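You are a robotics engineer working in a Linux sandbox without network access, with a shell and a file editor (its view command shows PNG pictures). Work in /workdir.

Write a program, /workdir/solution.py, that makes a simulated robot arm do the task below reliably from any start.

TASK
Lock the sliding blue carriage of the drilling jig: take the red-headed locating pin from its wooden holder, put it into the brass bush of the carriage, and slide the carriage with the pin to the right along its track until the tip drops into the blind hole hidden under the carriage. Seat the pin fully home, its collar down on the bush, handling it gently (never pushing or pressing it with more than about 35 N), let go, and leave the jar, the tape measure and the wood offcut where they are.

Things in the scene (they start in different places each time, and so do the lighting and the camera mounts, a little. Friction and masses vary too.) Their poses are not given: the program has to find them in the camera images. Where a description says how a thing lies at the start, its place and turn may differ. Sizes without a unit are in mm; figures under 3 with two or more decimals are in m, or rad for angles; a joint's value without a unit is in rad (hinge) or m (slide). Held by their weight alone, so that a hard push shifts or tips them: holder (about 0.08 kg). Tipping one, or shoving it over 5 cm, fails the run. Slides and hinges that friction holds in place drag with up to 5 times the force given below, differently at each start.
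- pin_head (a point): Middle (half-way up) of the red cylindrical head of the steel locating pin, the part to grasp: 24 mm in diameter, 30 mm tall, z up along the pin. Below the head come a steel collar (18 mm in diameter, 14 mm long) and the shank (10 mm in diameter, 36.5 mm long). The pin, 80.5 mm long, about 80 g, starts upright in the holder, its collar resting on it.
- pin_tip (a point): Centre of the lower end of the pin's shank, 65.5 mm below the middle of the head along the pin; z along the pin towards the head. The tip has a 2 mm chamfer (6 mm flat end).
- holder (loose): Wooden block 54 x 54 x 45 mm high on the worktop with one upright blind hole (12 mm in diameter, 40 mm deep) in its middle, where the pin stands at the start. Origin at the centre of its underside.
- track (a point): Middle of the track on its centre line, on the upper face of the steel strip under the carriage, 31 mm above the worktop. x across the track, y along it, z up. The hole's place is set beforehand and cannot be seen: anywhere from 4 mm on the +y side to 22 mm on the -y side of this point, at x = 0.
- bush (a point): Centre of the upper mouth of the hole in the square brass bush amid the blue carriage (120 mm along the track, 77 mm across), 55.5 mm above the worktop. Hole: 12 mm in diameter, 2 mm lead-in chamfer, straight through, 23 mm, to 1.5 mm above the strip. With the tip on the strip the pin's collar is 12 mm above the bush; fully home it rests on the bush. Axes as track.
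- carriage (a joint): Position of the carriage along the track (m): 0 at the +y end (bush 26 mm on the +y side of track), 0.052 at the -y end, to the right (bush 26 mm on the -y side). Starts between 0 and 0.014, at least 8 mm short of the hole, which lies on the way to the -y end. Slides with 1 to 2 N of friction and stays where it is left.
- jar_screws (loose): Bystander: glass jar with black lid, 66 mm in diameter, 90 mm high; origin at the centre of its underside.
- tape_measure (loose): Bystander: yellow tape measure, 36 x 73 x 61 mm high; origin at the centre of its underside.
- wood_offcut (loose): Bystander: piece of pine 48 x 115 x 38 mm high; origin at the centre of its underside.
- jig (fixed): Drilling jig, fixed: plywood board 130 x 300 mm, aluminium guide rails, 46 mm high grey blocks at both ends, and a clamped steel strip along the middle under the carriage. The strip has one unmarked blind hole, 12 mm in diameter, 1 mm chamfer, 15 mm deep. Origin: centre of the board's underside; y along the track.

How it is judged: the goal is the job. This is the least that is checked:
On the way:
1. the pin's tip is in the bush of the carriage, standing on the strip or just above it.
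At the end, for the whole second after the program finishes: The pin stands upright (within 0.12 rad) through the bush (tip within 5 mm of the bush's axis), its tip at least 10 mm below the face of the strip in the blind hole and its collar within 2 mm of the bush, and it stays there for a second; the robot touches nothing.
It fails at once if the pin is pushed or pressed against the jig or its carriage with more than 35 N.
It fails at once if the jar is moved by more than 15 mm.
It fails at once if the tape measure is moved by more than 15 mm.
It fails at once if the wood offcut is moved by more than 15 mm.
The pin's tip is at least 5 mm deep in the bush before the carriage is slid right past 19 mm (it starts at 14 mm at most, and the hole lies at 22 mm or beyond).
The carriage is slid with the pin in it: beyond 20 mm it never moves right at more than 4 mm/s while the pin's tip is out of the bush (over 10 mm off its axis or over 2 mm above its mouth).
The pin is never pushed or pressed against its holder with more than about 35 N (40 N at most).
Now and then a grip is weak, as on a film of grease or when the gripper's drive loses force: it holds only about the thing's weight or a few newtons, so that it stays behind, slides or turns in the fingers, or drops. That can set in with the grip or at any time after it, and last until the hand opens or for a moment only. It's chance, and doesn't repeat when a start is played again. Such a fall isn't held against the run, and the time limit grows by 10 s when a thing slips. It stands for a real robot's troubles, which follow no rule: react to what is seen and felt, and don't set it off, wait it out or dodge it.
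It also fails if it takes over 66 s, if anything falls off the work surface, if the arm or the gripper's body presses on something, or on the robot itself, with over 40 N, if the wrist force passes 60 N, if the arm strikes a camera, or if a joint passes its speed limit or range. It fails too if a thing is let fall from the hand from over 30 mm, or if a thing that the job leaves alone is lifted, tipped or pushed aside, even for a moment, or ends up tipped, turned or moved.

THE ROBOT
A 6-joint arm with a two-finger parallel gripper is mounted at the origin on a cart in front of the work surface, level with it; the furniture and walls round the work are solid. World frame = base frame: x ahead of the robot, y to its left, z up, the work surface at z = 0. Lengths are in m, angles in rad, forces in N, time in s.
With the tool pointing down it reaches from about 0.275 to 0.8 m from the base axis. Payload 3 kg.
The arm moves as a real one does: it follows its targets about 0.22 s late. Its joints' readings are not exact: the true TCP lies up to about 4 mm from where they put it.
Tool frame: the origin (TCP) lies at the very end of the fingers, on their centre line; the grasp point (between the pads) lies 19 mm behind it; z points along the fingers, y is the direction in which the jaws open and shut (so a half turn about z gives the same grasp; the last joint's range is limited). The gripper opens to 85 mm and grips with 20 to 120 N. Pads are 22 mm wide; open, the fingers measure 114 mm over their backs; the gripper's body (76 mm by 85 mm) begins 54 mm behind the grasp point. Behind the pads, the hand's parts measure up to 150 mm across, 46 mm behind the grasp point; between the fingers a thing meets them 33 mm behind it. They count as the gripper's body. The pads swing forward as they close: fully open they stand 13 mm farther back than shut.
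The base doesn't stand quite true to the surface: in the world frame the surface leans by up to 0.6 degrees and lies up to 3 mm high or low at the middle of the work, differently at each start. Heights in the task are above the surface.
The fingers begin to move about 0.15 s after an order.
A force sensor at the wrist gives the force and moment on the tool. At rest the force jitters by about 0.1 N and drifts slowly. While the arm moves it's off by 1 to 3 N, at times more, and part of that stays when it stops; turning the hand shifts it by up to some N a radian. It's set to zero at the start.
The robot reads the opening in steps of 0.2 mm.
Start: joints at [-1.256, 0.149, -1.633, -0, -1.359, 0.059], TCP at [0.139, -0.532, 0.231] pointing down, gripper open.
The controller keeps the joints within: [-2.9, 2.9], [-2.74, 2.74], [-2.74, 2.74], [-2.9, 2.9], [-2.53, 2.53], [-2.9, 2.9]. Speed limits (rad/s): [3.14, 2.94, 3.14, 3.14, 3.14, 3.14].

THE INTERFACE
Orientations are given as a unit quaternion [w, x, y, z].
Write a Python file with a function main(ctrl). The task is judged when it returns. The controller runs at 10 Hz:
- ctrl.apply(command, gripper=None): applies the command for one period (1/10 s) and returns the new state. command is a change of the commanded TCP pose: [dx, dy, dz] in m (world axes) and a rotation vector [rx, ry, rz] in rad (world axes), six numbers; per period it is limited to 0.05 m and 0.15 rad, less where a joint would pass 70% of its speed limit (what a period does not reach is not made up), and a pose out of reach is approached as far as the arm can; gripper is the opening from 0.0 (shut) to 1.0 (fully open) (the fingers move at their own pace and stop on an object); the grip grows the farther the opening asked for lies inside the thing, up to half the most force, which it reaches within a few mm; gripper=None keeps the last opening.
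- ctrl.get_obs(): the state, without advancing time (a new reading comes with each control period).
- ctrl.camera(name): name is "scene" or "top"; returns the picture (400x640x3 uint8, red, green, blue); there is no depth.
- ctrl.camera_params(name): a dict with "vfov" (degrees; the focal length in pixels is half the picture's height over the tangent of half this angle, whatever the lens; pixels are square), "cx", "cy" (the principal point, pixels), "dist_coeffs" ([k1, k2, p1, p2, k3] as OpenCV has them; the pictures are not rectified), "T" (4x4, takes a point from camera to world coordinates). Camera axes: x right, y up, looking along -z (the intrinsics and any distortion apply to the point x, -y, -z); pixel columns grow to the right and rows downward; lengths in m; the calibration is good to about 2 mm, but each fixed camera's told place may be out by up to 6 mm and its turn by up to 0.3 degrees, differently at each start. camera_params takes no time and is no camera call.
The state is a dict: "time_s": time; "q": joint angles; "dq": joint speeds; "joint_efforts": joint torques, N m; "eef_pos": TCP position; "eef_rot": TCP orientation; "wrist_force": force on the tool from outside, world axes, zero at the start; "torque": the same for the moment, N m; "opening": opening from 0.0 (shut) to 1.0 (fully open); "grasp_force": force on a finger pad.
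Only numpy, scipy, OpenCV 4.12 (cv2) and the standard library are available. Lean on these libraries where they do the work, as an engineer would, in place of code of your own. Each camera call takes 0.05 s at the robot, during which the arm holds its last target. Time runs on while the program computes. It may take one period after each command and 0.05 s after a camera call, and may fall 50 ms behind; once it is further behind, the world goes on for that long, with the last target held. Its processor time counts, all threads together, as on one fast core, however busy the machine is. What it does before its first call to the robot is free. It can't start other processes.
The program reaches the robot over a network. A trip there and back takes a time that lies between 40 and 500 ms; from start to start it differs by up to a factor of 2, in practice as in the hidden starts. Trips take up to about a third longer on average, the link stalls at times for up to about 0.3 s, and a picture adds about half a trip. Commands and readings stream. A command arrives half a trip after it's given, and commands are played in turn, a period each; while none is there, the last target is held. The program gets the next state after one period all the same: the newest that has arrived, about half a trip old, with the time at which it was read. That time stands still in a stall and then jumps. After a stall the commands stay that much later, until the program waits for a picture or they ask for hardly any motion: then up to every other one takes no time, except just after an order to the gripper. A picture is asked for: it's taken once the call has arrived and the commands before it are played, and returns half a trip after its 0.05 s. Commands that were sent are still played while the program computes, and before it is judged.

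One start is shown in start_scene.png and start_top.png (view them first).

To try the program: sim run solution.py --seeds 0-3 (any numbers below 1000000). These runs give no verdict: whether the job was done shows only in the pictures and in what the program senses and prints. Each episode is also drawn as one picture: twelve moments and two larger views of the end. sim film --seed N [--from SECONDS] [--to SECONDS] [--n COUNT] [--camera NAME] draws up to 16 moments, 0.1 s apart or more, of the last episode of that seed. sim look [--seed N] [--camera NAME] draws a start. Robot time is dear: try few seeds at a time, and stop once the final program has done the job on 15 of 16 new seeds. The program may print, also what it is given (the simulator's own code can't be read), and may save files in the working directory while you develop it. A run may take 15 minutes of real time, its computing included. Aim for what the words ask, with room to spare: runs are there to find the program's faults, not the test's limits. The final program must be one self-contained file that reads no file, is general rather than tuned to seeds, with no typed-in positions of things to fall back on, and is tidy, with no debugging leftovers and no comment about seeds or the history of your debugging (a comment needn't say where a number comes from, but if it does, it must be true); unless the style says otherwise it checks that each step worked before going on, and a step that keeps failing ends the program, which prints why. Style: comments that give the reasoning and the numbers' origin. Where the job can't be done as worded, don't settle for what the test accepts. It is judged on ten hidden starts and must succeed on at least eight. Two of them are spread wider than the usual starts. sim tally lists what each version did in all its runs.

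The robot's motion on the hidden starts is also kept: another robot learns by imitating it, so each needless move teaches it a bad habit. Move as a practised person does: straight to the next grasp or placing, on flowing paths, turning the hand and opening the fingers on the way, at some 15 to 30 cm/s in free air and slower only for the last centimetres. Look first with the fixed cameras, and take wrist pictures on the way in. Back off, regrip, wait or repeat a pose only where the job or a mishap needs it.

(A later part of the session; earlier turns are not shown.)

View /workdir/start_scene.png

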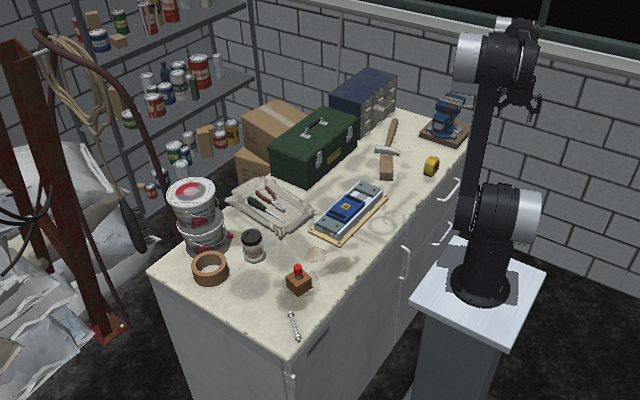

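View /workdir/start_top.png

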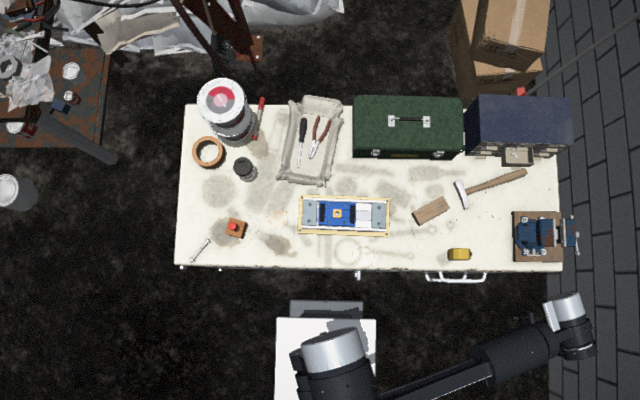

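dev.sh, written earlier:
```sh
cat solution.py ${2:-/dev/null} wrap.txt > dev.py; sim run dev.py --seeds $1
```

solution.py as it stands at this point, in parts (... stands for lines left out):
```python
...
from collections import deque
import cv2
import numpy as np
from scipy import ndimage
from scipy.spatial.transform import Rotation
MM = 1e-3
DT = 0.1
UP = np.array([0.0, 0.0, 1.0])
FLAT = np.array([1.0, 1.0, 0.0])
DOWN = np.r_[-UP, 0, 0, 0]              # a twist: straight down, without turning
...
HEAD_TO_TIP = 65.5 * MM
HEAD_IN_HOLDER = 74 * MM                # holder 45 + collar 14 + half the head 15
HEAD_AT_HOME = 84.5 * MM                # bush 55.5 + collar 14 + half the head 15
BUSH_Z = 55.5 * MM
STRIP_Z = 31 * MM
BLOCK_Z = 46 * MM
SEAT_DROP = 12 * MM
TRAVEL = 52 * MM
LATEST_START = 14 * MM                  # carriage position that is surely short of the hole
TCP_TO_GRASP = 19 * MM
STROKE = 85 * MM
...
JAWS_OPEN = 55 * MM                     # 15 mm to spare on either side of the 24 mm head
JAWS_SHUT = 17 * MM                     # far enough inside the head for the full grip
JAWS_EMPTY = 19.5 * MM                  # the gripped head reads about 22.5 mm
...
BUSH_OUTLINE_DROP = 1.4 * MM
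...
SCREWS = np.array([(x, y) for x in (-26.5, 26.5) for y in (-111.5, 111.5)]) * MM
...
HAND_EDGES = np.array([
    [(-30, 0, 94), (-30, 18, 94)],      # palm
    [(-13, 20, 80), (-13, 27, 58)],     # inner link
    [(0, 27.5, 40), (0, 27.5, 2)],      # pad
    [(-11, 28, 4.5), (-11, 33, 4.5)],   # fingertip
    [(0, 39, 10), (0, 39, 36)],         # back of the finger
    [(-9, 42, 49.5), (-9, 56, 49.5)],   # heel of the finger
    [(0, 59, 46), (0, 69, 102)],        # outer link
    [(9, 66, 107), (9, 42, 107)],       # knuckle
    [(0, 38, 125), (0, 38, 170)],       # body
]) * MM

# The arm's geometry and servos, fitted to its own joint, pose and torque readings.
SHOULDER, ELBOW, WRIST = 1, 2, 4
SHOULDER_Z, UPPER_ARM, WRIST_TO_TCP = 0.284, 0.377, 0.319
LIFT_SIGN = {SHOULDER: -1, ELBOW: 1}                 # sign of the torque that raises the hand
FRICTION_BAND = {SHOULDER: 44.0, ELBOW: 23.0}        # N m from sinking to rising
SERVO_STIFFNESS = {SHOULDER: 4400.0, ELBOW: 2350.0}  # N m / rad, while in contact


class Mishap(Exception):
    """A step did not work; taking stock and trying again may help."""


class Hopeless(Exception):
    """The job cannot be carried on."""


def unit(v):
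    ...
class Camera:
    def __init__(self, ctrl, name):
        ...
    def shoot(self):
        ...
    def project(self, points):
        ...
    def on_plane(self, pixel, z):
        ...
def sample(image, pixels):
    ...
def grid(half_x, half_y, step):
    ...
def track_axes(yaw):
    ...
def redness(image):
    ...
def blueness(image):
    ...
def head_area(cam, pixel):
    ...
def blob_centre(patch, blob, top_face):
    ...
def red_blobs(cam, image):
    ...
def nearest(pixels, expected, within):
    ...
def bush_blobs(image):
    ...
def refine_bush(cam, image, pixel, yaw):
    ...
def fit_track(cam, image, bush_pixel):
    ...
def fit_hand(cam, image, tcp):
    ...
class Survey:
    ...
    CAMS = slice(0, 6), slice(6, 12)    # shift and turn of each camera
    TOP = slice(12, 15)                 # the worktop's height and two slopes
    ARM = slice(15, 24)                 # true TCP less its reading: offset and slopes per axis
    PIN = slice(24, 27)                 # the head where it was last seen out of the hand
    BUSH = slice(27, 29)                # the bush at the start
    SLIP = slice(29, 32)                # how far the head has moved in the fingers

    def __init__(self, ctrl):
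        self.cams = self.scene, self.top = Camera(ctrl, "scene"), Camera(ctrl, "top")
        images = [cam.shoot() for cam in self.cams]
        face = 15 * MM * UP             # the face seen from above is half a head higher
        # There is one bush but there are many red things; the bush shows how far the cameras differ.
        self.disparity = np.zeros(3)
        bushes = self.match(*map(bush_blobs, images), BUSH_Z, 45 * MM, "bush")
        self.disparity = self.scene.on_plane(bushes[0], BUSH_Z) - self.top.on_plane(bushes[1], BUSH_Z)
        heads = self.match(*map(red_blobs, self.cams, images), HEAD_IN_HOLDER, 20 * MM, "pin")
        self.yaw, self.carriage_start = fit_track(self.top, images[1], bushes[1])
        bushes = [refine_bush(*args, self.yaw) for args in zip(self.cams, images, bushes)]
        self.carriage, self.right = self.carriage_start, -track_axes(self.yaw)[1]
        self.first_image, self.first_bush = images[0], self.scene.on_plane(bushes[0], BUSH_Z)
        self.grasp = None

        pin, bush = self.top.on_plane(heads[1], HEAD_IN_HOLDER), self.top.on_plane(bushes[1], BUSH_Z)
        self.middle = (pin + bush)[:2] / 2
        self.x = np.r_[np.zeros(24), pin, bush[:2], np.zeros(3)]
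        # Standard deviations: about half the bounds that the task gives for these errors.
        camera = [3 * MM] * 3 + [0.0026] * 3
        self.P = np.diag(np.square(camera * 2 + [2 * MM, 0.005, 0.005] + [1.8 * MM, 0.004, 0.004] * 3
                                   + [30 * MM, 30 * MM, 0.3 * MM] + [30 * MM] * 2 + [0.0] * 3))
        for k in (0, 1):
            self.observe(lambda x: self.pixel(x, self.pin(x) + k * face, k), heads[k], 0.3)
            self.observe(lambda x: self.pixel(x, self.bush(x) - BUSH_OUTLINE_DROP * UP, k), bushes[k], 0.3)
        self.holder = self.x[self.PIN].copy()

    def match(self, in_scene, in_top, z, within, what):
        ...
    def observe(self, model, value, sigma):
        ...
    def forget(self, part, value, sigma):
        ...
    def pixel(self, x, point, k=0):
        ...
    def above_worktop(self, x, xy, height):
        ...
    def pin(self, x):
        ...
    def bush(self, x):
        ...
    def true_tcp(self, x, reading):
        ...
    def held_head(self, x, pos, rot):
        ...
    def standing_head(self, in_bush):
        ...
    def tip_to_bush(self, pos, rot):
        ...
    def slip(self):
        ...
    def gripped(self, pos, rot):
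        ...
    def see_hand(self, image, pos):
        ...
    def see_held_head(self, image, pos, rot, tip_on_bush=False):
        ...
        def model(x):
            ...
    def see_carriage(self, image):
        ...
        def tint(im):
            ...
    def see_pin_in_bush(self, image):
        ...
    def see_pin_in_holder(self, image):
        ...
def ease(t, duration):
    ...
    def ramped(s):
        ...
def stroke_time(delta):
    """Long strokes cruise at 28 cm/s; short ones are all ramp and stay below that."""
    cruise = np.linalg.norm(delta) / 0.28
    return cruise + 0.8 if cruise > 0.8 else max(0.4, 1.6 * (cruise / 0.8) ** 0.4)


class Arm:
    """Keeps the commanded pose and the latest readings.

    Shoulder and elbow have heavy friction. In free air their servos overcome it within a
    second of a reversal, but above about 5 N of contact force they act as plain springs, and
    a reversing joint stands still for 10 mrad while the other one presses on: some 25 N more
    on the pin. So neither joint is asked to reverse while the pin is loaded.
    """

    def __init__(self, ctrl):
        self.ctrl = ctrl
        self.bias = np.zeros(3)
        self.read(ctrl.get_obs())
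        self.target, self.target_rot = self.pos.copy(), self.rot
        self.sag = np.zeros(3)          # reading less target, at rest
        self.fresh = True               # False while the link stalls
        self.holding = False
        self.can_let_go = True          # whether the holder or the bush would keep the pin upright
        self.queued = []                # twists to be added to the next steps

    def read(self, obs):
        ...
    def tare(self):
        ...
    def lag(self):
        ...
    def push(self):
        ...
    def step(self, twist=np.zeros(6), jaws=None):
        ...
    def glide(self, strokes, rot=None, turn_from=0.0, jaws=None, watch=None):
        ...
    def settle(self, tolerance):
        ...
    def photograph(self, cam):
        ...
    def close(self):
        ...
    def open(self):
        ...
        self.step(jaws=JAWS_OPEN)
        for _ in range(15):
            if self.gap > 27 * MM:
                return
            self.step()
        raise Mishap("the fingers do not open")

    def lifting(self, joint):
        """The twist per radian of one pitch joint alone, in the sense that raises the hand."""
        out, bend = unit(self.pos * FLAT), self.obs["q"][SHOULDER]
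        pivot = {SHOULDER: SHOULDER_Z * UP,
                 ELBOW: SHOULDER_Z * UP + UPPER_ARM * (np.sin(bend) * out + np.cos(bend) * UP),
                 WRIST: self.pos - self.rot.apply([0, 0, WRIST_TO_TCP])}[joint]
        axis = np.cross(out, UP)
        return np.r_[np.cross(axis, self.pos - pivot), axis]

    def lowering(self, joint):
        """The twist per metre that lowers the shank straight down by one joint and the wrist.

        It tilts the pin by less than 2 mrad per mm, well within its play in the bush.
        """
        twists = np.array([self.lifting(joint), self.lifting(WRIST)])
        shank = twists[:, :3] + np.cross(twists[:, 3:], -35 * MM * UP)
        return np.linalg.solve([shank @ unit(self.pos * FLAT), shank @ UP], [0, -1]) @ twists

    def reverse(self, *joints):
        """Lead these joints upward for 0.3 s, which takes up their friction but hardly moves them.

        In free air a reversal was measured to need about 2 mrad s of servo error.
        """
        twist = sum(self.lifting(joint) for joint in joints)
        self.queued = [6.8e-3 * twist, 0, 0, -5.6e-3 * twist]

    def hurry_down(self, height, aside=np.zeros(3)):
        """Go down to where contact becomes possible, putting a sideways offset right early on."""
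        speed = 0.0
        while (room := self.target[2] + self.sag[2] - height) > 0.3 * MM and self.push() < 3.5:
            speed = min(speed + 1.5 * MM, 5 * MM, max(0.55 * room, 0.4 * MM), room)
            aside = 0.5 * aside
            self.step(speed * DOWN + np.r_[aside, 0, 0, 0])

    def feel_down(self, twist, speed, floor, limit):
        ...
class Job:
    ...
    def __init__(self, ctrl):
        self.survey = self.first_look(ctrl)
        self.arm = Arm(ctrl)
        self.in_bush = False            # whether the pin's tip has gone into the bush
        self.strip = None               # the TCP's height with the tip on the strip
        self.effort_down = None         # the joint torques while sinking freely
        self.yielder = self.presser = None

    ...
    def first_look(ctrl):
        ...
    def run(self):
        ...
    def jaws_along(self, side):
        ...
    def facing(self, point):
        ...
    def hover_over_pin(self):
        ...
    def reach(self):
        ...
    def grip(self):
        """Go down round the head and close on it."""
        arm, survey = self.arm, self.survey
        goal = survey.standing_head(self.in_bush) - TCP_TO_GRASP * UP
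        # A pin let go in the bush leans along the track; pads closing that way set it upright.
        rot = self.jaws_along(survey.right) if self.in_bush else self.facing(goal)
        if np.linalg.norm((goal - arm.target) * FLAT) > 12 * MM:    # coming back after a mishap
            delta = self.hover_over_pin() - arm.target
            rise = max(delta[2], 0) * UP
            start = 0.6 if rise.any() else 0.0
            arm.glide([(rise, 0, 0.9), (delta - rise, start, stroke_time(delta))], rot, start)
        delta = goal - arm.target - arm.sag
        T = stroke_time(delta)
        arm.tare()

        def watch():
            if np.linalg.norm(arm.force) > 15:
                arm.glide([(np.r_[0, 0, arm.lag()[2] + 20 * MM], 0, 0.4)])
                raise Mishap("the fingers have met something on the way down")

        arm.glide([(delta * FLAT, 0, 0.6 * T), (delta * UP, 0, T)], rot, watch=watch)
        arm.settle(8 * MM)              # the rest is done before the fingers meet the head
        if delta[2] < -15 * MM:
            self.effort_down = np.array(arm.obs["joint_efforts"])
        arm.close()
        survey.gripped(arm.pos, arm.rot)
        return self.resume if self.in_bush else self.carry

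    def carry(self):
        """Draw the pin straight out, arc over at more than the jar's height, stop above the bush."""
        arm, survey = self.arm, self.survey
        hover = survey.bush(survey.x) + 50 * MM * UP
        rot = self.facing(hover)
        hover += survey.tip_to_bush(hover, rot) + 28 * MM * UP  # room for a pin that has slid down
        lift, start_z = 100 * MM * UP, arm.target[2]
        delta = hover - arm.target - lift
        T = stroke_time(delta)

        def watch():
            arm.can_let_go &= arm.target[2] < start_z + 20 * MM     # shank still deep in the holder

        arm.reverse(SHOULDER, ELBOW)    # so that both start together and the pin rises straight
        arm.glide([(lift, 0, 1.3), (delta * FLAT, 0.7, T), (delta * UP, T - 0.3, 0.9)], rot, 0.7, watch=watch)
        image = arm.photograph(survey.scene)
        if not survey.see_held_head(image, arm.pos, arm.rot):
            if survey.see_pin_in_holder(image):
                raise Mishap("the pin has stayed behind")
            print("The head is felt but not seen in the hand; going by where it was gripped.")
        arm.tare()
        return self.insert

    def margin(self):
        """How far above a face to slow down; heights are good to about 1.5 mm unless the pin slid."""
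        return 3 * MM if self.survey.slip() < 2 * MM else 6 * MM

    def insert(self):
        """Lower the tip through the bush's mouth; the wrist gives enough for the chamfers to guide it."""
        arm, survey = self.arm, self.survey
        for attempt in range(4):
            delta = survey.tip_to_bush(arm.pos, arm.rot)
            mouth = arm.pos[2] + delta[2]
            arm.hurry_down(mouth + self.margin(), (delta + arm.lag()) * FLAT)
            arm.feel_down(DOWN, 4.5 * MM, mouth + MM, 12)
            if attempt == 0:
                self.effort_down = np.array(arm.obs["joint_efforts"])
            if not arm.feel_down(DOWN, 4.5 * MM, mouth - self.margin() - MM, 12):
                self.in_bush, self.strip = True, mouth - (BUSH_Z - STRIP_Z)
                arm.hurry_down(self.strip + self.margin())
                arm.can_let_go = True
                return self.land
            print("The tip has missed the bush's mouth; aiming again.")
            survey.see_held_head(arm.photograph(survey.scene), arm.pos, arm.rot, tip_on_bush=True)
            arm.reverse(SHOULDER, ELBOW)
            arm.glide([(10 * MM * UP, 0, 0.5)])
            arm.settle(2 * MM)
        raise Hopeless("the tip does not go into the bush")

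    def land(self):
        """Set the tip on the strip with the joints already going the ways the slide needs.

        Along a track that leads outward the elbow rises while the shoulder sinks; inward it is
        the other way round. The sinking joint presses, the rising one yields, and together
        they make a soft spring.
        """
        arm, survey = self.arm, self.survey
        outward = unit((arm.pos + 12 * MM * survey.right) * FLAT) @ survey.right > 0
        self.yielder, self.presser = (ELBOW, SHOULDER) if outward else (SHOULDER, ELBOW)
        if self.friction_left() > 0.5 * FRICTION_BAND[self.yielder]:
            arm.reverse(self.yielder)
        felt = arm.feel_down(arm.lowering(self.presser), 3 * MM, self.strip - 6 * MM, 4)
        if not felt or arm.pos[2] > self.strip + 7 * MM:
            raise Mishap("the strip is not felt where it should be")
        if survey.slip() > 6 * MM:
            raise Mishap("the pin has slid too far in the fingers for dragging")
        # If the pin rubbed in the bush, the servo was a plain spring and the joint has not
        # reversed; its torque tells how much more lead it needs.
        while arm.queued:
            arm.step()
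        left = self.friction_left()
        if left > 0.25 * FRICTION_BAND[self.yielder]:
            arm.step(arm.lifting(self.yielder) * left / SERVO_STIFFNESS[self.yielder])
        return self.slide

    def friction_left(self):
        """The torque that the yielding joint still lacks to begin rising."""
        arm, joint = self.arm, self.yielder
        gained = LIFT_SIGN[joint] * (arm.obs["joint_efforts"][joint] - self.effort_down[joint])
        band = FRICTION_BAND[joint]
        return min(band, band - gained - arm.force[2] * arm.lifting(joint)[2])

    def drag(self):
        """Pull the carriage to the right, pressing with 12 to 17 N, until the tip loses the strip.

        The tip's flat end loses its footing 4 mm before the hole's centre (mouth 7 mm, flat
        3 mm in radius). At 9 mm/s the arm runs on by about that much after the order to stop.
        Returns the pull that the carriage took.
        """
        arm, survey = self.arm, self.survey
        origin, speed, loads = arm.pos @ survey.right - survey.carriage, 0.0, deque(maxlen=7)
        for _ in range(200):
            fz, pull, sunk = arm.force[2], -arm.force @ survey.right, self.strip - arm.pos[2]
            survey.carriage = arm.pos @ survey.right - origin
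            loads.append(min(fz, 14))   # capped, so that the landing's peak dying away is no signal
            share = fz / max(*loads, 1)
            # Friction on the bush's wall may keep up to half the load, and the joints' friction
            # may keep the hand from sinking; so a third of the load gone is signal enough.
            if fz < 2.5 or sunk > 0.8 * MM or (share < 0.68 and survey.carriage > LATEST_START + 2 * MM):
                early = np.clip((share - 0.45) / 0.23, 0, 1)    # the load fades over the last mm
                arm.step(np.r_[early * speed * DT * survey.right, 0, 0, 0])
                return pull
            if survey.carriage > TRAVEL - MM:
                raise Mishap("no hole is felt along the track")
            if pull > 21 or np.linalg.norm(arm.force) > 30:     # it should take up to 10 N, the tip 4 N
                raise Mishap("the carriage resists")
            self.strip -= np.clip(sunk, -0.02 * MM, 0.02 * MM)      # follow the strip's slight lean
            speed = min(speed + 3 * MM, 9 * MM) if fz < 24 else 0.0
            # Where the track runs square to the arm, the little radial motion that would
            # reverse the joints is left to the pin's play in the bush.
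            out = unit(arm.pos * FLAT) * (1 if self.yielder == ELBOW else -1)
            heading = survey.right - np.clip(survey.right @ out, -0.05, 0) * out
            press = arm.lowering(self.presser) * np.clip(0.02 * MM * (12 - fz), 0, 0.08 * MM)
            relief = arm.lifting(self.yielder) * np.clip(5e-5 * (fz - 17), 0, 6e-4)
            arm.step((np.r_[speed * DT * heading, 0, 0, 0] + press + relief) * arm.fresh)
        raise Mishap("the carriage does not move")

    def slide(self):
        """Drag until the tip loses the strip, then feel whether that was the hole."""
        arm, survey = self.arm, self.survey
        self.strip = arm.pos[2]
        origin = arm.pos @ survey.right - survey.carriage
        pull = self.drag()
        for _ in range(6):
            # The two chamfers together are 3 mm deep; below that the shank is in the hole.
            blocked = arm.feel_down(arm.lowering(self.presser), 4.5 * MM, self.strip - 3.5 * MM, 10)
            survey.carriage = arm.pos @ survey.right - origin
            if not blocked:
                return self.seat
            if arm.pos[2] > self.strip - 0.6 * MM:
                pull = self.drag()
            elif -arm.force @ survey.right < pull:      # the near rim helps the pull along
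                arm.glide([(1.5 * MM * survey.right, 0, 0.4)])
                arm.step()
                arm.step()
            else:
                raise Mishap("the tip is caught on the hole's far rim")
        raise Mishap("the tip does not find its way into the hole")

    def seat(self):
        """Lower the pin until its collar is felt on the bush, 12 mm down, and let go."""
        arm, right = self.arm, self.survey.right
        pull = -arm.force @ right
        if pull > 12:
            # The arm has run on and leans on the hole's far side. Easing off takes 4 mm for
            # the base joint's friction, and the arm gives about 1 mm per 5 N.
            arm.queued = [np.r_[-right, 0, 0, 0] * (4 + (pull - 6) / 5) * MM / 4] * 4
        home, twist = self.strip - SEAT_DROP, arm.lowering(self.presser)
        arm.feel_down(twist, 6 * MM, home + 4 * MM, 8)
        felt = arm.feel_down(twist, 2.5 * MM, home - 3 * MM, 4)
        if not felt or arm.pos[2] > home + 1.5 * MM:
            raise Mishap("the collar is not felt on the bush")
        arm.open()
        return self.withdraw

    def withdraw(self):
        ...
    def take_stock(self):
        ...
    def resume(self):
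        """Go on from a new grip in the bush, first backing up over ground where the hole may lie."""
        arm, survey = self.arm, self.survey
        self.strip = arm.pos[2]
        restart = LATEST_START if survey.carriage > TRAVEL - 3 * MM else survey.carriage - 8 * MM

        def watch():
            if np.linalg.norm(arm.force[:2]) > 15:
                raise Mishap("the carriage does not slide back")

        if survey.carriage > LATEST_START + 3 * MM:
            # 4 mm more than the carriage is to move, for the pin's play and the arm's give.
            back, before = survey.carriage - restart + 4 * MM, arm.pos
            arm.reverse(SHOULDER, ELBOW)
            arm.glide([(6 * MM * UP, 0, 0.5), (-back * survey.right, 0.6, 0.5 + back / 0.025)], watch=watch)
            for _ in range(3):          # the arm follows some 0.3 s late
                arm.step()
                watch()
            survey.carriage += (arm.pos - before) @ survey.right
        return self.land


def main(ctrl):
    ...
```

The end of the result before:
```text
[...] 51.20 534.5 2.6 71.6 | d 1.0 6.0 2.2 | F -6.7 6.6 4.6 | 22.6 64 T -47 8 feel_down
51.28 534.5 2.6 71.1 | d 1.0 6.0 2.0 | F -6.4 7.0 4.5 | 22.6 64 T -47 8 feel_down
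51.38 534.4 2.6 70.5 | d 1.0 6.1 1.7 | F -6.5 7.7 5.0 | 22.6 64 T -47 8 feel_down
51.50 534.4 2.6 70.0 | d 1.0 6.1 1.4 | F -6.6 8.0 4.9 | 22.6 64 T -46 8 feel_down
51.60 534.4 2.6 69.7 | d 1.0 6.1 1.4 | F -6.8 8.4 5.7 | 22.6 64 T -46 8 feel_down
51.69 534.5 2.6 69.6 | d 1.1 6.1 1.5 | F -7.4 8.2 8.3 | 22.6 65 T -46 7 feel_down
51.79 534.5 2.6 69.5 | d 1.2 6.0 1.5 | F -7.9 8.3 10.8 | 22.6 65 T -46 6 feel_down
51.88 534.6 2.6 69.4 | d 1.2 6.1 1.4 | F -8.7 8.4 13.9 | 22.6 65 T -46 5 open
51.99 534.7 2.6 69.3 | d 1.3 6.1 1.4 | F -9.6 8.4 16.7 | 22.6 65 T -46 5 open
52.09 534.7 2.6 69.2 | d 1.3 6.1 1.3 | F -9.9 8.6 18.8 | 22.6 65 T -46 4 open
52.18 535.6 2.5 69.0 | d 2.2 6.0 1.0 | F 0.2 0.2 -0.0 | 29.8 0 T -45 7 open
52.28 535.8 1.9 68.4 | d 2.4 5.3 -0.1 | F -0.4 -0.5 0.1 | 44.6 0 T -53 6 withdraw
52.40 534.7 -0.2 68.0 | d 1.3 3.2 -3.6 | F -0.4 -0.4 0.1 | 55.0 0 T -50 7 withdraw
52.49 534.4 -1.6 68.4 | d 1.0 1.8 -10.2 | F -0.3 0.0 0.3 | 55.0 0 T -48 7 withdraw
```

```bash
cd /workdir && cat > base.py <<'E'
import pickle,glob,numpy as np,sys
for f in sys.argv[1:] or sorted(glob.glob('d/r_*.pkl')):
    L=pickle.load(open(f,'rb'))['L']
    tag=[l[3][0] if l[3] else '' for l in L]
    for i in range(1,len(L)):
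        if tag[i]=='drag' and tag[i-1]!='drag':
            j=i
            while j+1<len(L) and tag[j+1]=='drag': j+=1
            if j-i<6: continue
            P=lambda k:np.array(L[k][2]['eef_pos'])*1e3
            right=(L[j][0]-L[i][0])*[1,1,0];right/=np.linalg.norm(right)
            lag=lambda k:(L[k][0]*1e3-P(k))
            e=min(j+14,len(L)-1)
            while 'open' in tag[j:e]: e-=1
            Fs=[np.linalg.norm(L[k][2]['wrist_force']) for k in range(j,e+1)]
            print(f[4:-4],'r %.0f'%np.hypot(*P(i)[:2]),'t %.1f'%L[i][2]['time_s'],'T0 @-25,-15,-5,0: ',[round(L[i+k][2]['joint_efforts'][0]) for k in(-25,-15,-5,0)],'T0 end %.0f'%L[j-3][2]['joint_efforts'][0],'lag %.1f zlag %.1f'%(lag(j-3)@right,-lag(j-3)[2]),'runon %.1f'%((P(e)-P(j))@right),'restlag %.1f'%(lag(e)@right),'minF %.1f'%min(Fs),'dz %.1f'%(P(e)-P(j))[2], 'pull %.1f'%(-np.array(L[e][2]['wrist_force'])@right))
E
python3 base.py
```

```bash
cd /workdir && python3 -c "
import pickle,numpy as np
for key,a,b in (('108b',8.6,20.5),('108b',40.4,44)):
  L=pickle.load(open('d/r_%s.pkl'%key,'rb'))['L']
  for c,g,o,n in L:
    if a<=o['time_s']<=b:
        p=o['eef_pos']; print('%.2f q0 %.2f err %.2f mrad dq %.1f T0 %.1f |F| %.1f'%(o['time_s'],o['q'][0]*1e3,1e3*(np.arctan2(c[1],c[0])-np.arctan2(p[1],p[0])),o['dq'][0]*1e3,o['joint_efforts'][0],np.linalg.norm(o['wrist_force'])),n[0])
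"
```

```text
0c706 r 541 t 15.2 T0 @-25,-15,-5,0:  [7, 14, 12, 11] T0 end -16 lag 10.0 zlag 1.0 runon 1.0 restlag 8.9 minF 10.3 dz -0.1 pull 5.4
0c706 r 541 t 27.9 T0 @-25,-15,-5,0:  [14, 14, 14, 14] T0 end -16 lag 10.3 zlag 1.8 runon 3.1 restlag 6.8 minF 12.4 dz -2.1 pull 5.7
1083b r 533 t 16.0 T0 @-25,-15,-5,0:  [-12, -13, -14, -15] T0 end -16 lag 4.4 zlag 2.1 runon 3.1 restlag 0.1 minF 5.8 dz -4.7 pull 6.7
108a r 535 t 17.1 T0 @-25,-15,-5,0:  [2, 5, 7, 7] T0 end -15 lag 7.7 zlag -1.1 runon 8.0 restlag -0.4 minF 3.0 dz -1.6 pull 5.3
108b r 535 t 15.7 T0 @-25,-15,-5,0:  [-1, 3, 9, 11] T0 end -15 lag 8.6 zlag -0.0 runon 7.5 restlag 3.4 minF 3.3 dz 0.8 pull 6.7
108b r 533 t 20.0 T0 @-25,-15,-5,0:  [-15, -15, -14, -14] T0 end -16 lag 3.8 zlag 2.0 runon 1.0 restlag 2.6 minF 15.9 dz -0.0 pull 6.8
108b r 537 t 34.3 T0 @-25,-15,-5,0:  [14, 14, 12, 13] T0 end -15 lag 9.8 zlag 2.3 runon 3.1 restlag 6.7 minF 13.4 dz -0.8 pull 6.1
108b r 536 t 47.3 T0 @-25,-15,-5,0:  [13, 13, 14, 14] T0 end -15 lag 9.6 zlag 1.2 runon 3.2 restlag 6.1 minF 7.9 dz -5.1 pull 4.3
1928b r 471 t 17.1 T0 @-25,-15,-5,0:  [-12, -13, -14, -12] T0 end -16 lag 3.9 zlag 2.1 runon 3.0 restlag -0.2 minF 5.4 dz -0.8 pull 3.2
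1928b r 471 t 42.8 T0 @-25,-15,-5,0:  [15, 15, 15, 14] T0 end -16 lag 8.0 zlag 4.4 runon 2.3 restlag 4.7 minF 7.2 dz -5.3 pull 5.8
282db r 460 t 15.6 T0 @-25,-15,-5,0:  [12, 10, 5, 1] T0 end -16 lag 6.6 zlag 1.0 runon 3.3 restlag 3.2 minF 6.3 dz -5.8 pull 5.8
4837c r 431 t 16.9 T0 @-25,-15,-5,0:  [-11, -10, -9, -9] T0 end -15 lag 4.2 zlag -0.6 runon 2.8 restlag 0.3 minF 5.4 dz -5.2 pull 4.6
4cc36 r 481 t 21.4 T0 @-25,-15,-5,0:  [-12, -11, -9, -8] T0 end -16 lag 4.7 zlag -0.1 runon 2.4 restlag 0.7 minF 6.1 dz -4.9 pull 5.9
55db6 r 452 t 22.4 T0 @-25,-15,-5,0:  [-12, -12, -14, -12] T0 end -14 lag 3.5 zlag 1.8 runon 2.5 restlag -0.2 minF 1.6 dz -4.8 pull 1.8
75086 r 504 t 16.1 T0 @-25,-15,-5,0:  [-12, -11, -9, -8] T0 end -16 lag 5.2 zlag -0.1 runon 3.1 restlag 0.9 minF 5.6 dz -4.2 pull 6.4
79caa r 525 t 15.7 T0 @-25,-15,-5,0:  [-11, -11, -11, -10] T0 end -15 lag 3.9 zlag -3.8 runon 3.4 restlag 0.3 minF 5.4 dz -4.4 pull 4.0
8123b r 433 t 14.9 T0 @-25,-15,-5,0:  [-12, -12, -13, -14] T0 end -15 lag 4.0 zlag 1.4 runon 4.0 restlag -0.2 minF 3.5 dz -4.5 pull 4.8
8438c r 537 t 16.3 T0 @-25,-15,-5,0:  [-4, -1, 3, 6] T0 end -15 lag 8.1 zlag 0.2 runon 1.4 restlag 7.1 minF 7.6 dz -0.2 pull 3.7
8438c r 536 t 22.4 T0 @-25,-15,-5,0:  [11, 12, 12, 12] T0 end -15 lag 10.6 zlag 2.6 runon 0.7 restlag 5.4 minF 10.4 dz -4.6 pull 20.0
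85a76 r 467 t 21.1 T0 @-25,-15,-5,0:  [11, 7, -2, -1] T0 end -16 lag 6.3 zlag 3.9 runon 2.2 restlag 3.0 minF 8.0 dz -5.5 pull 3.9
93ecd r 449 t 15.0 T0 @-25,-15,-5,0:  [-12, -12, -11, -10] T0 end -15 lag 4.4 zlag 0.1 runon 4.3 restlag -0.2 minF 2.7 dz -3.1 pull 6.2
9c641 r 535 t 15.7 T0 @-25,-15,-5,0:  [-1, 3, 9, 11] T0 end -15 lag 8.6 zlag -0.0 runon 7.5 restlag 3.4 minF 3.3 dz 0.8 pull 6.7
9c641 r 533 t 20.0 T0 @-25,-15,-5,0:  [-15, -15, -14, -14] T0 end -16 lag 3.8 zlag 2.0 runon 1.0 restlag 2.6 minF 15.9 dz -0.0 pull 6.8
9c641 r 537 t 34.3 T0 @-25,-15,-5,0:  [14, 14, 12, 13] T0 end -15 lag 9.8 zlag 2.3 runon 3.1 restlag 6.7 minF 13.4 dz -0.8 pull 6.1
9c641 r 536 t 47.3 T0 @-25,-15,-5,0:  [13, 13, 14, 14] T0 end -15 lag 9.6 zlag 1.2 runon 3.2 restlag 6.1 minF 7.9 dz -5.1 pull 4.3
a1022 r 434 t 14.6 T0 @-25,-15,-5,0:  [-12, -12, -13, -14] T0 end -15 lag 3.8 zlag 0.7 runon 3.5 restlag 0.3 minF 6.1 dz -4.9 pull 6.5
a56e2 r 493 t 36.6 T0 @-25,-15,-5,0:  [-12, -10, -7, -5] T0 end -17 lag 4.8 zlag -0.2 runon 4.7 restlag -0.0 minF 5.8 dz -2.5 pull 4.4
eafb0 r 448 t 15.5 T0 @-25,-15,-5,0:  [-12, -11, -9, -7] T0 end -14 lag 4.4 zlag -0.1 runon 3.9 restlag 0.0 minF 2.5 dz -2.8 pull 5.0
ee73c r 540 t 19.8 T0 @-25,-15,-5,0:  [-5, -5, -5, -4] T0 end -15 lag 5.4 zlag -3.4 runon 3.8 restlag 1.5 minF 6.8 dz -4.7 pull 4.1
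f120c r 516 t 18.9 T0 @-25,-15,-5,0:  [-12, -11, -7, -6] T0 end -15 lag 5.3 zlag -0.8 runon 3.4 restlag 3.1 minF 9.4 dz -0.4 pull 4.0
f120c r 517 t 21.5 T0 @-25,-15,-5,0:  [-6, -15, -15, -15] T0 end -15 lag 5.5 zlag 0.2 runon 4.1 restlag 1.2 minF 8.2 dz -3.1 pull 5.0
```

```text
8.62 q0 323.54 err -169.38 mrad dq -447.1 T0 -19.0 |F| 0.3 carry
8.73 q0 271.07 err -139.58 mrad dq -445.4 T0 -17.1 |F| 0.7 carry
8.84 q0 224.65 err -106.83 mrad dq -404.5 T0 -15.1 |F| 0.8 carry
8.94 q0 187.08 err -75.41 mrad dq -339.9 T0 -13.1 |F| 0.4 carry
9.03 q0 159.02 err -48.58 mrad dq -267.8 T0 -11.3 |F| 1.0 carry
9.13 q0 136.54 err -26.00 mrad dq -181.9 T0 -10.1 |F| 1.7 carry
9.24 q0 121.53 err -10.94 mrad dq -97.2 T0 -9.8 |F| 0.9 settle
9.34 q0 114.69 err -4.05 mrad dq -44.1 T0 -10.4 |F| 1.1 settle
9.76 q0 110.03 err 0.85 mrad dq -0.4 T0 -11.9 |F| 1.1 hurry_down
9.86 q0 109.86 err 1.16 mrad dq -1.1 T0 -11.9 |F| 1.3 hurry_down
9.95 q0 109.80 err 1.28 mrad dq -0.4 T0 -11.9 |F| 1.1 hurry_down
10.06 q0 109.81 err 1.30 mrad dq -0.0 T0 -11.6 |F| 1.2 hurry_down
10.15 q0 109.76 err 1.34 mrad dq -0.7 T0 -11.3 |F| 1.1 hurry_down
10.26 q0 109.77 err 1.27 mrad dq -0.2 T0 -10.9 |F| 0.9 hurry_down
10.34 q0 109.76 err 1.30 mrad dq -0.0 T0 -10.7 |F| 0.7 hurry_down
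10.45 q0 109.80 err 1.33 mrad dq -0.1 T0 -10.3 |F| 1.6 hurry_down
10.55 q0 109.80 err 1.37 mrad dq 0.9 T0 -9.9 |F| 1.5 hurry_down
10.67 q0 109.77 err 0.89 mrad dq -1.7 T0 -9.5 |F| 1.4 hurry_down
10.75 q0 109.80 err 0.57 mrad dq 0.3 T0 -9.3 |F| 1.0 feel_down
10.84 q0 109.77 err 0.59 mrad dq -1.3 T0 -8.9 |F| 0.8 feel_down
10.93 q0 109.77 err 0.60 mrad dq 1.9 T0 -8.7 |F| 0.9 feel_down
11.06 q0 109.79 err 0.56 mrad dq 0.6 T0 -8.2 |F| 0.7 feel_down
11.16 q0 109.78 err 0.57 mrad dq -0.8 T0 -7.9 |F| 0.9 feel_down
11.27 q0 109.77 err 0.59 mrad dq -1.5 T0 -7.5 |F| 0.8 feel_down
11.37 q0 109.75 err 0.60 mrad dq 0.0 T0 -7.1 |F| 0.9 feel_down
11.46 q0 109.78 err 0.58 mrad dq -1.8 T0 -6.8 |F| 0.8 feel_down
11.56 q0 109.78 err 0.58 mrad dq 1.0 T0 -6.5 |F| 0.9 feel_down
11.66 q0 109.77 err 0.60 mrad dq -1.0 T0 -6.1 |F| 0.9 feel_down
11.76 q0 109.82 err 0.56 mrad dq 1.5 T0 -5.8 |F| 0.8 feel_down
11.86 q0 109.78 err 0.58 mrad dq 1.0 T0 -5.4 |F| 0.8 feel_down
11.97 q0 109.80 err 0.55 mrad dq -0.4 T0 -5.0 |F| 0.6 feel_down
12.03 q0 109.77 err 0.61 mrad dq 2.2 T0 -4.7 |F| 0.8 feel_down
12.16 q0 109.78 err 0.59 mrad dq -0.5 T0 -4.4 |F| 0.9 feel_down
12.25 q0 109.79 err 0.57 mrad dq 0.5 T0 -4.0 |F| 0.9 feel_down
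12.33 q0 109.77 err 0.59 mrad dq -0.5 T0 -3.7 |F| 0.9 feel_down
12.47 q0 109.78 err 0.59 mrad dq 0.4 T0 -3.3 |F| 1.1 feel_down
12.53 q0 109.80 err 0.56 mrad dq 2.7 T0 -3.0 |F| 0.8 feel_down
12.67 q0 109.79 err 0.55 mrad dq 1.0 T0 -2.6 |F| 0.6 feel_down
12.73 q0 109.79 err 0.58 mrad dq -0.3 T0 -2.4 |F| 1.0 hurry_down
12.85 q0 109.82 err 0.54 mrad dq 0.2 T0 -2.0 |F| 0.8 hurry_down
12.86 q0 109.79 err 0.58 mrad dq -0.8 T0 -1.9 |F| 1.0 hurry_down
13.06 q0 109.81 err 0.55 mrad dq -0.9 T0 -1.2 |F| 0.9 hurry_down
13.15 q0 109.82 err 0.54 mrad dq 0.4 T0 -1.0 |F| 1.1 hurry_down
13.25 q0 109.80 err 0.56 mrad dq 1.0 T0 -0.5 |F| 1.1 hurry_down
13.37 q0 109.80 err 0.58 mrad dq -1.1 T0 -0.1 |F| 1.1 hurry_down
13.46 q0 109.78 err 0.59 mrad dq 0.8 T0 0.1 |F| 0.8 feel_down
13.55 q0 109.76 err 0.61 mrad dq -1.5 T0 0.5 |F| 1.1 feel_down
13.65 q0 109.77 err 0.61 mrad dq 0.3 T0 0.9 |F| 1.2 feel_down
13.77 q0 109.81 err 0.54 mrad dq 1.4 T0 1.5 |F| 0.9 feel_down
13.86 q0 109.77 err 0.58 mrad dq 0.5 T0 1.9 |F| 0.9 feel_down
13.95 q0 109.78 err 0.57 mrad dq -2.1 T0 2.4 |F| 1.1 feel_down
14.03 q0 109.79 err 0.58 mrad dq 1.0 T0 2.7 |F| 0.7 feel_down
14.16 q0 109.78 err 0.58 mrad dq 0.3 T0 3.3 |F| 0.8 feel_down
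14.23 q0 109.77 err 0.58 mrad dq 1.9 T0 3.7 |F| 1.0 feel_down
14.36 q0 109.79 err 0.56 mrad dq 0.3 T0 4.3 |F| 0.7 feel_down
14.46 q0 109.77 err 0.57 mrad dq 0.7 T0 4.8 |F| 0.9 feel_down
14.56 q0 109.79 err 0.58 mrad dq -0.5 T0 5.4 |F| 0.9 feel_down
14.65 q0 109.82 err 1.29 mrad dq -0.1 T0 5.9 |F| 1.0 feel_down
14.77 q0 109.80 err 1.34 mrad dq -0.3 T0 6.5 |F| 1.0 feel_down
14.87 q0 109.77 err 1.37 mrad dq 0.2 T0 7.2 |F| 1.1 feel_down
14.96 q0 109.79 err 1.37 mrad dq 1.0 T0 7.8 |F| 1.1 feel_down
15.05 q0 109.78 err 1.36 mrad dq -0.5 T0 8.3 |F| 1.2 feel_down
15.16 q0 109.79 err 1.36 mrad dq 2.9 T0 9.0 |F| 0.8 feel_down
15.27 q0 109.79 err 1.36 mrad dq -0.4 T0 9.8 |F| 0.9 feel_down
15.37 q0 109.80 err 1.36 mrad dq 0.3 T0 10.5 |F| 1.9 feel_down
15.47 q0 109.77 err 1.38 mrad dq 2.4 T0 11.1 |F| 5.7 feel_down
15.55 q0 109.77 err 1.39 mrad dq 1.0 T0 11.4 |F| 9.8 land
15.66 q0 109.78 err 0.82 mrad dq 0.3 T0 11.4 |F| 13.9 drag
15.76 q0 109.75 err -0.25 mrad dq -0.6 T0 11.5 |F| 16.9 drag
15.86 q0 109.76 err -1.92 mrad dq 0.2 T0 11.2 |F| 18.1 drag
15.96 q0 109.78 err -3.61 mrad dq 0.1 T0 10.0 |F| 19.4 drag
16.06 q0 109.77 err -5.27 mrad dq -0.9 T0 7.5 |F| 20.3 drag
16.17 q0 109.77 err -6.95 mrad dq 1.1 T0 3.7 |F| 15.6 drag
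16.24 q0 109.76 err -8.60 mrad dq -0.4 T0 0.9 |F| 15.0 drag
16.32 q0 109.78 err -10.31 mrad dq -0.4 T0 -2.3 |F| 14.4 drag
16.43 q0 109.79 err -11.99 mrad dq 0.6 T0 -6.7 |F| 13.3 drag
16.57 q0 109.80 err -13.66 mrad dq 0.1 T0 -12.0 |F| 12.6 drag
16.64 q0 109.78 err -15.31 mrad dq 0.0 T0 -15.1 |F| 12.2 drag
16.77 q0 108.36 err -15.64 mrad dq -11.3 T0 -13.7 |F| 11.5 drag
16.86 q0 107.34 err -16.35 mrad dq -11.9 T0 -15.3 |F| 12.3 drag
16.96 q0 106.00 err -16.69 mrad dq -13.7 T0 -15.2 |F| 12.2 drag
17.07 q0 104.27 err -16.61 mrad dq -17.1 T0 -15.2 |F| 11.6 drag
17.16 q0 102.72 err -16.72 mrad dq -15.5 T0 -15.1 |F| 11.7 drag
17.23 q0 101.46 err -17.13 mrad dq -18.3 T0 -15.1 |F| 11.3 drag
17.36 q0 99.36 err -16.69 mrad dq -14.9 T0 -15.1 |F| 11.4 drag
17.46 q0 97.65 err -16.65 mrad dq -16.3 T0 -15.1 |F| 11.4 drag
17.56 q0 96.03 err -16.69 mrad dq -16.5 T0 -15.1 |F| 11.5 drag
17.65 q0 94.44 err -16.76 mrad dq -16.6 T0 -15.0 |F| 11.5 drag
17.77 q0 92.47 err -16.46 mrad dq -17.5 T0 -15.1 |F| 11.6 drag
17.86 q0 90.94 err -16.62 mrad dq -16.8 T0 -15.2 |F| 13.1 drag
17.97 q0 89.17 err -16.52 mrad dq -17.3 T0 -15.2 |F| 12.6 drag
18.07 q0 87.43 err -16.43 mrad dq -19.0 T0 -15.2 |F| 12.6 drag
18.15 q0 86.09 err -16.78 mrad dq -17.3 T0 -15.1 |F| 12.6 drag
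18.26 q0 84.19 err -16.55 mrad dq -18.0 T0 -15.2 |F| 12.4 drag
18.37 q0 82.40 err -16.43 mrad dq -16.6 T0 -15.1 |F| 12.2 drag
18.45 q0 80.97 err -16.68 mrad dq -17.2 T0 -15.1 |F| 11.6 drag
18.55 q0 79.22 err -16.60 mrad dq -17.0 T0 -14.9 |F| 11.4 drag
18.67 q0 77.21 err -16.24 mrad dq -18.0 T0 -14.8 |F| 10.7 drag
18.77 q0 75.45 err -16.15 mrad dq -19.0 T0 -14.7 |F| 10.3 drag
18.86 q0 73.88 err -16.28 mrad dq -19.0 T0 -14.7 |F| 9.8 drag
18.96 q0 71.97 err -15.98 mrad dq -21.1 T0 -14.6 |F| 2.9 drag
19.07 q0 68.07 err -12.03 mrad dq -47.4 T0 -14.6 |F| 3.3 drag
19.16 q0 63.71 err -7.68 mrad dq -46.7 T0 -13.8 |F| 4.7 feel_down
19.27 q0 59.70 err -3.71 mrad dq -31.5 T0 -14.8 |F| 5.3 feel_down
19.37 q0 57.15 err -1.14 mrad dq -16.2 T0 -13.4 |F| 3.9 feel_down
19.46 q0 55.94 err 0.08 mrad dq -8.1 T0 -13.6 |F| 4.4 feel_down
19.57 q0 55.35 err 0.67 mrad dq -3.2 T0 -13.8 |F| 6.6 feel_down
19.63 q0 55.25 err 0.77 mrad dq 0.4 T0 -14.1 |F| 8.8 feel_down
19.76 q0 55.19 err 0.82 mrad dq -2.1 T0 -14.1 |F| 12.8 feel_down
19.85 q0 55.17 err 0.83 mrad dq -0.4 T0 -13.9 |F| 15.8 feel_down
19.96 q0 55.17 err 0.29 mrad dq -0.1 T0 -13.9 |F| 17.9 drag
20.07 q0 55.12 err -0.78 mrad dq -1.7 T0 -13.8 |F| 19.7 drag
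20.16 q0 55.11 err -2.47 mrad dq -1.2 T0 -13.9 |F| 20.9 drag
20.25 q0 54.99 err -4.04 mrad dq -4.3 T0 -14.2 |F| 21.3 drag
20.36 q0 54.53 err -5.29 mrad dq -5.4 T0 -15.2 |F| 21.4 drag
20.46 q0 53.84 err -6.34 mrad dq -9.6 T0 -16.2 |F| 21.3 drag
40.60 q0 54.68 err 4.81 mrad dq -0.6 T0 -14.2 |F| 0.4 grip
40.67 q0 54.65 err 10.37 mrad dq 1.1 T0 -14.5 |F| 0.1 grip
40.80 q0 54.68 err 9.75 mrad dq 0.3 T0 -10.9 |F| 0.1 grip
40.90 q0 54.69 err 9.62 mrad dq 0.3 T0 -2.6 |F| 0.1 grip
40.99 q0 54.67 err 9.53 mrad dq -1.2 T0 6.9 |F| 0.4 grip
41.08 q0 54.68 err 9.53 mrad dq 0.7 T0 13.9 |F| 0.5 grip
41.19 q0 54.65 err 9.58 mrad dq -2.7 T0 14.8 |F| 0.5 grip
41.28 q0 54.66 err 9.60 mrad dq 3.7 T0 14.1 |F| 1.1 grip
41.39 q0 55.66 err 8.58 mrad dq 7.3 T0 11.5 |F| 1.3 grip
41.49 q0 55.98 err 8.29 mrad dq 0.8 T0 11.7 |F| 1.0 grip
41.60 q0 55.99 err 8.27 mrad dq -0.5 T0 11.7 |F| 1.0 grip
41.69 q0 55.99 err 8.28 mrad dq -0.5 T0 11.5 |F| 1.0 grip
41.80 q0 56.01 err 8.25 mrad dq -0.2 T0 11.4 |F| 0.9 grip
41.89 q0 55.99 err 8.28 mrad dq -0.2 T0 11.4 |F| 0.3 grip
41.99 q0 56.00 err 8.27 mrad dq -0.3 T0 11.3 |F| 0.6 close
42.10 q0 56.01 err 8.25 mrad dq -0.1 T0 14.9 |F| 0.6 close
42.19 q0 57.56 err 6.14 mrad dq 22.5 T0 12.3 |F| 0.7 close
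42.27 q0 59.51 err 3.86 mrad dq 20.4 T0 11.8 |F| 0.8 close
42.39 q0 61.50 err 1.83 mrad dq 11.6 T0 11.6 |F| 0.5 close
42.49 q0 63.14 err -0.85 mrad dq 23.1 T0 8.0 |F| 4.8 close
42.60 q0 63.67 err -1.45 mrad dq -0.3 T0 9.7 |F| 3.6 resume
42.70 q0 63.66 err -1.46 mrad dq -1.5 T0 9.1 |F| 3.4 resume
42.80 q0 63.68 err -1.46 mrad dq 1.7 T0 8.4 |F| 4.0 resume
42.88 q0 63.62 err -1.46 mrad dq -0.6 T0 7.8 |F| 3.3 resume
42.99 q0 63.57 err -1.47 mrad dq -0.5 T0 7.1 |F| 4.2 resume
43.08 q0 63.57 err -1.53 mrad dq 0.1 T0 6.7 |F| 6.0 resume
43.19 q0 63.62 err -0.86 mrad dq 0.6 T0 6.2 |F| 4.0 resume
43.28 q0 63.59 err 0.35 mrad dq -2.2 T0 5.7 |F| 3.2 resume
43.40 q0 63.63 err 2.93 mrad dq -0.9 T0 5.2 |F| 2.5 resume
43.48 q0 63.67 err 6.68 mrad dq 1.1 T0 5.6 |F| 2.4 resume
43.58 q0 63.62 err 11.29 mrad dq -1.0 T0 8.2 |F| 2.2 resume
43.68 q0 63.64 err 15.71 mrad dq 1.4 T0 14.1 |F| 2.2 resume
43.79 q0 65.73 err 17.70 mrad dq 28.0 T0 14.1 |F| 2.9 resume
43.89 q0 69.32 err 16.51 mrad dq 44.9 T0 14.5 |F| 3.3 resume
44.00 q0 74.34 err 12.25 mrad dq 46.1 T0 13.8 |F| 5.1 resume
```

```bash
cd /workdir && cp dbg.py dbg_v18.py.bak && cat > ed.py <<'E'
s=open('dbg.py').read()
def R(a,b,n=1):
    global s
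    assert s.count(a)==n,(a,s.count(a))
    s=s.replace(a,b)
R('''SHOULDER, ELBOW, WRIST = 1, 2, 4
''','''BASE, SHOULDER, ELBOW, WRIST = 0, 1, 2, 4
''')
R(s[s.index('LIFT_SIGN = {'):s.index('\n\nclass Mishap')],
'''# A joint goes "forward" when it raises the hand or, for the base, swings it to the right.
FORWARD = {BASE: -1, SHOULDER: -1, ELBOW: 1}                # sign of the torque for that
FRICTION_BAND = {BASE: 26.0, SHOULDER: 44.0, ELBOW: 23.0}   # N m from going back to going forward
DEAD_BAND = 0.01                                            # rad of servo error that span this band
''')
R(s[s.index('    Shoulder and elbow have heavy friction.'):s.index('    def __init__(self, ctrl):\n        self.ctrl = ctrl\n        self.bias')],
'''    The three large joints have heavy friction. In free air their servos overcome it within a
    second of a reversal, but above about 5 N of contact force they act as plain springs: a
    reversing shoulder or elbow stands still for 10 mrad while the other one presses on, which
    puts some 25 N more on the pin. So reversals are made before the pin is loaded if possible.
    """

''')
R('''        self.queued = []                # twists to be added to the next steps
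''','''        self.queued = []                # twists to be added to the next steps
        self.effort_back = None         # the joints' torques when going backward near here
''')
R(s[s.index('    def lifting(self, joint):'):s.index('    def lowering(self, joint):')],
'''    def turning(self, joint):
        """The twist per radian of one joint alone going forward."""
        out, bend = unit(self.pos * FLAT), self.obs["q"][SHOULDER]
        pivot = {BASE: np.zeros(3),
                 SHOULDER: SHOULDER_Z * UP,
                 ELBOW: SHOULDER_Z * UP + UPPER_ARM * (np.sin(bend) * out + np.cos(bend) * UP),
                 WRIST: self.pos - self.rot.apply([0, 0, WRIST_TO_TCP])}[joint]
        axis = -UP if joint == BASE else np.cross(out, UP)
        return np.r_[np.cross(axis, self.pos - pivot), axis]

''')
R(s[s.index('    def reverse(self, *joints):'):s.index('    def hurry_down')],
'''    def note_sinking(self):
        """In a free descent shoulder and elbow go backward; the base has no weight to bear."""
        self.effort_back = np.r_[FRICTION_BAND[BASE] / 2, self.obs["joint_efforts"][1:]]

    def slack(self, joint):
        """The share of its dead band that the joint has yet to cross to go forward, by its torque."""
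        torque = FORWARD[joint] * (self.obs["joint_efforts"][joint] - self.effort_back[joint])
        return np.clip(1 - (torque + self.force @ self.turning(joint)[:3]) / FRICTION_BAND[joint], 0, 1)

    def lead(self, forward=(), back=()):
        """The twist that brings these joints to the point of moving if the servos act as springs."""
        return DEAD_BAND * (sum(self.slack(j) * self.turning(j) for j in forward)
                            + sum((self.slack(j) - 1) * self.turning(j) for j in back))

    def reverse(self, forward=(), back=()):
        """Lead these joints for 0.3 s, which takes up their friction but hardly moves them.

        In free air a full reversal was measured to need about 2 mrad s of servo error.
        """
        twist = self.lead(forward, back)
        self.queued = [0.68 * twist, 0, 0, -0.56 * twist]

''')
s=s.replace('self.lifting(','self.turning(')
R('''        self.effort_down = None         # the joint torques while sinking freely
''','')
R('''        arm.tare()

        def watch():
            if np.linalg.norm(arm.force) > 15:''','''        arm.tare()
        if arm.effort_back is not None and delta[2] < -5 * MM:      # after a lift that was cut short
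            arm.reverse(back=(SHOULDER, ELBOW))

        def watch():
            if np.linalg.norm(arm.force) > 15:''')
R('''        if delta[2] < -15 * MM:
            self.effort_down = np.array(arm.obs["joint_efforts"])
''','''        if delta[2] < -25 * MM:
            arm.note_sinking()
''')
R('''                self.effort_down = np.array(arm.obs["joint_efforts"])
''','''                arm.note_sinking()
''')
R('arm.reverse(SHOULDER, ELBOW)    # so','arm.reverse((SHOULDER, ELBOW))  # so')
R('arm.reverse(SHOULDER, ELBOW)\n','arm.reverse((SHOULDER, ELBOW))\n',2)
R('''        if self.friction_left() > 0.5 * FRICTION_BAND[self.yielder]:
            arm.reverse(self.yielder)
        felt = arm.feel_down(arm.lowering(self.presser), 3 * MM, self.strip - 6 * MM, 4)
''','''        arm.reverse((BASE, self.yielder), back=(self.presser,))
        drift = np.r_[0.2 * survey.right, 0, 0, 0]      # keeps the base's servo from hunting back
        felt = arm.feel_down(arm.lowering(self.presser) + drift, 3 * MM, self.strip - 6 * MM, 4)
''')
a=s.index('        left = self.friction_left()'); b=s.index('    def drag(self):')
s=s[:a]+'''        print('slack %.2f %.2f base %.2f' % (arm.slack(self.yielder), 1-arm.slack(self.presser), arm.slack(BASE)), end=' ')  # DEBUG
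        if arm.slack(self.yielder) > 0.25:
            arm.step(arm.lead((self.yielder,)))
        return self.slide

'''+s[b:]
R('''        Returns the pull that the carriage took.
        """
''','''        Whatever lead the base needed is taken back then: with the load gone its servo would
        make that up as well, up to 5 mm, and carry the tip across the hole.
        Returns the pull that the carriage took.
        """
''')
R('''deque(maxlen=7)
''','''deque(maxlen=7)
        lead = arm.lead((BASE,))
        arm.queued = [lead]
''')
R('arm.step(np.r_[early * speed * DT * survey.right, 0, 0, 0])','arm.step(np.r_[early * speed * DT * survey.right, 0, 0, 0] - lead)')
R('arm.lifting(self.yielder) * np.clip','arm.turning(self.yielder) * np.clip')
R('''        pull = self.drag()
        for _ in range(6):''','''        pull, edge = self.drag(), survey.carriage
        for _ in range(6):''')
R('''            if arm.pos[2] > self.strip - 0.6 * MM:
                pull = self.drag()
''','''            if survey.carriage > edge + 6.5 * MM:       # the hole's centre is some 4 mm on
                raise Mishap("the tip has run past the hole")
            if arm.pos[2] > self.strip - 0.6 * MM:
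                pull, edge = self.drag(), survey.carriage
''')
R('''                arm.glide([(1.5 * MM * survey.right, 0, 0.4)])
''','''                arm.queued = [arm.lead((BASE,))]
                arm.glide([(1.5 * MM * survey.right, 0, 0.4)])
''')
R('''            # The arm has run on and leans on the hole's far side. Easing off takes 4 mm for
            # the base joint's friction, and the arm gives about 1 mm per 5 N.
            arm.queued = [np.r_[-right, 0, 0, 0] * (4 + (pull - 6) / 5) * MM / 4] * 4
''','''            # The arm has run on and leans on the hole's far side; it gives about 1 mm per 5 N.
            arm.queued = [(arm.lead(back=(BASE,)) - np.r_[right, 0, 0, 0] * (pull - 6) / 5 * MM) / 4] * 4
''')
R('''        restart = LATEST_START if survey.carriage > TRAVEL - 3 * MM else survey.carriage - 8 * MM
''','''        at_end = survey.carriage > TRAVEL - 3 * MM
        restart = LATEST_START if at_end else max(LATEST_START, survey.carriage - 12 * MM)
''')
R('''heights are good to about 1.5 mm unless the pin slid."""''','''heights are within 2.5 mm unless the pin slid."""''')
open('dbg.py','w').write(s)
E
python3 ed.py && grep -n "lifting\|effort_down\|friction_left\|LIFT_SIGN\|STIFFNESS" dbg.py; python3 -m pyflakes dbg.py 2>/dev/null; sh dev.sh 108 && python3 base.py d/r_9c641.pkl
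```

```text
seed 108: ran (24.81 s, 0.12 s of it while the program computed)
  peaks (forces smoothed over 0.04 s; joint_speed as a share of its limit): {'wrist_N': 26.58, 'joint_speed': 0.23}
  printed:
    bush [  8. 825.] pin [  3. 221.] i [3.1  0.25] i [2.15 0.28] i [-0.4  -1.53] i [-0.49 -0.6 ] [reach 0.5] i [ 1.76 -0.23] [grip 5.0] [carry 6.7] i [ 0.36 -0.3 ] [insert 9.6] delta [ -0.5   0.3 -30.5] [land 13.4] strip -0.9 lat 2.6 out 0 slack 0.20 0.00 base 0.04 [slide 15.4] probe 24.4 at 18.4 [seat 19.6] depth 11.6 F [-3.3  3.   7.4] [withdraw 21.8] carriage 28.6 28.5 0.96
    in bush 0.2
    The pin is home and the carriage is locked.
    LOG 9c641
seed 108 drawn, picture: /workdir/pics/film_54_108.png
1 run
9c641 r 535 t 15.5 T0 @-25,-15,-5,0:  [1, -9, -13, -13] T0 end -15 lag 3.7 zlag 0.5 runon 2.9 restlag -0.4 minF 2.5 dz -3.3 pull 2.3
```

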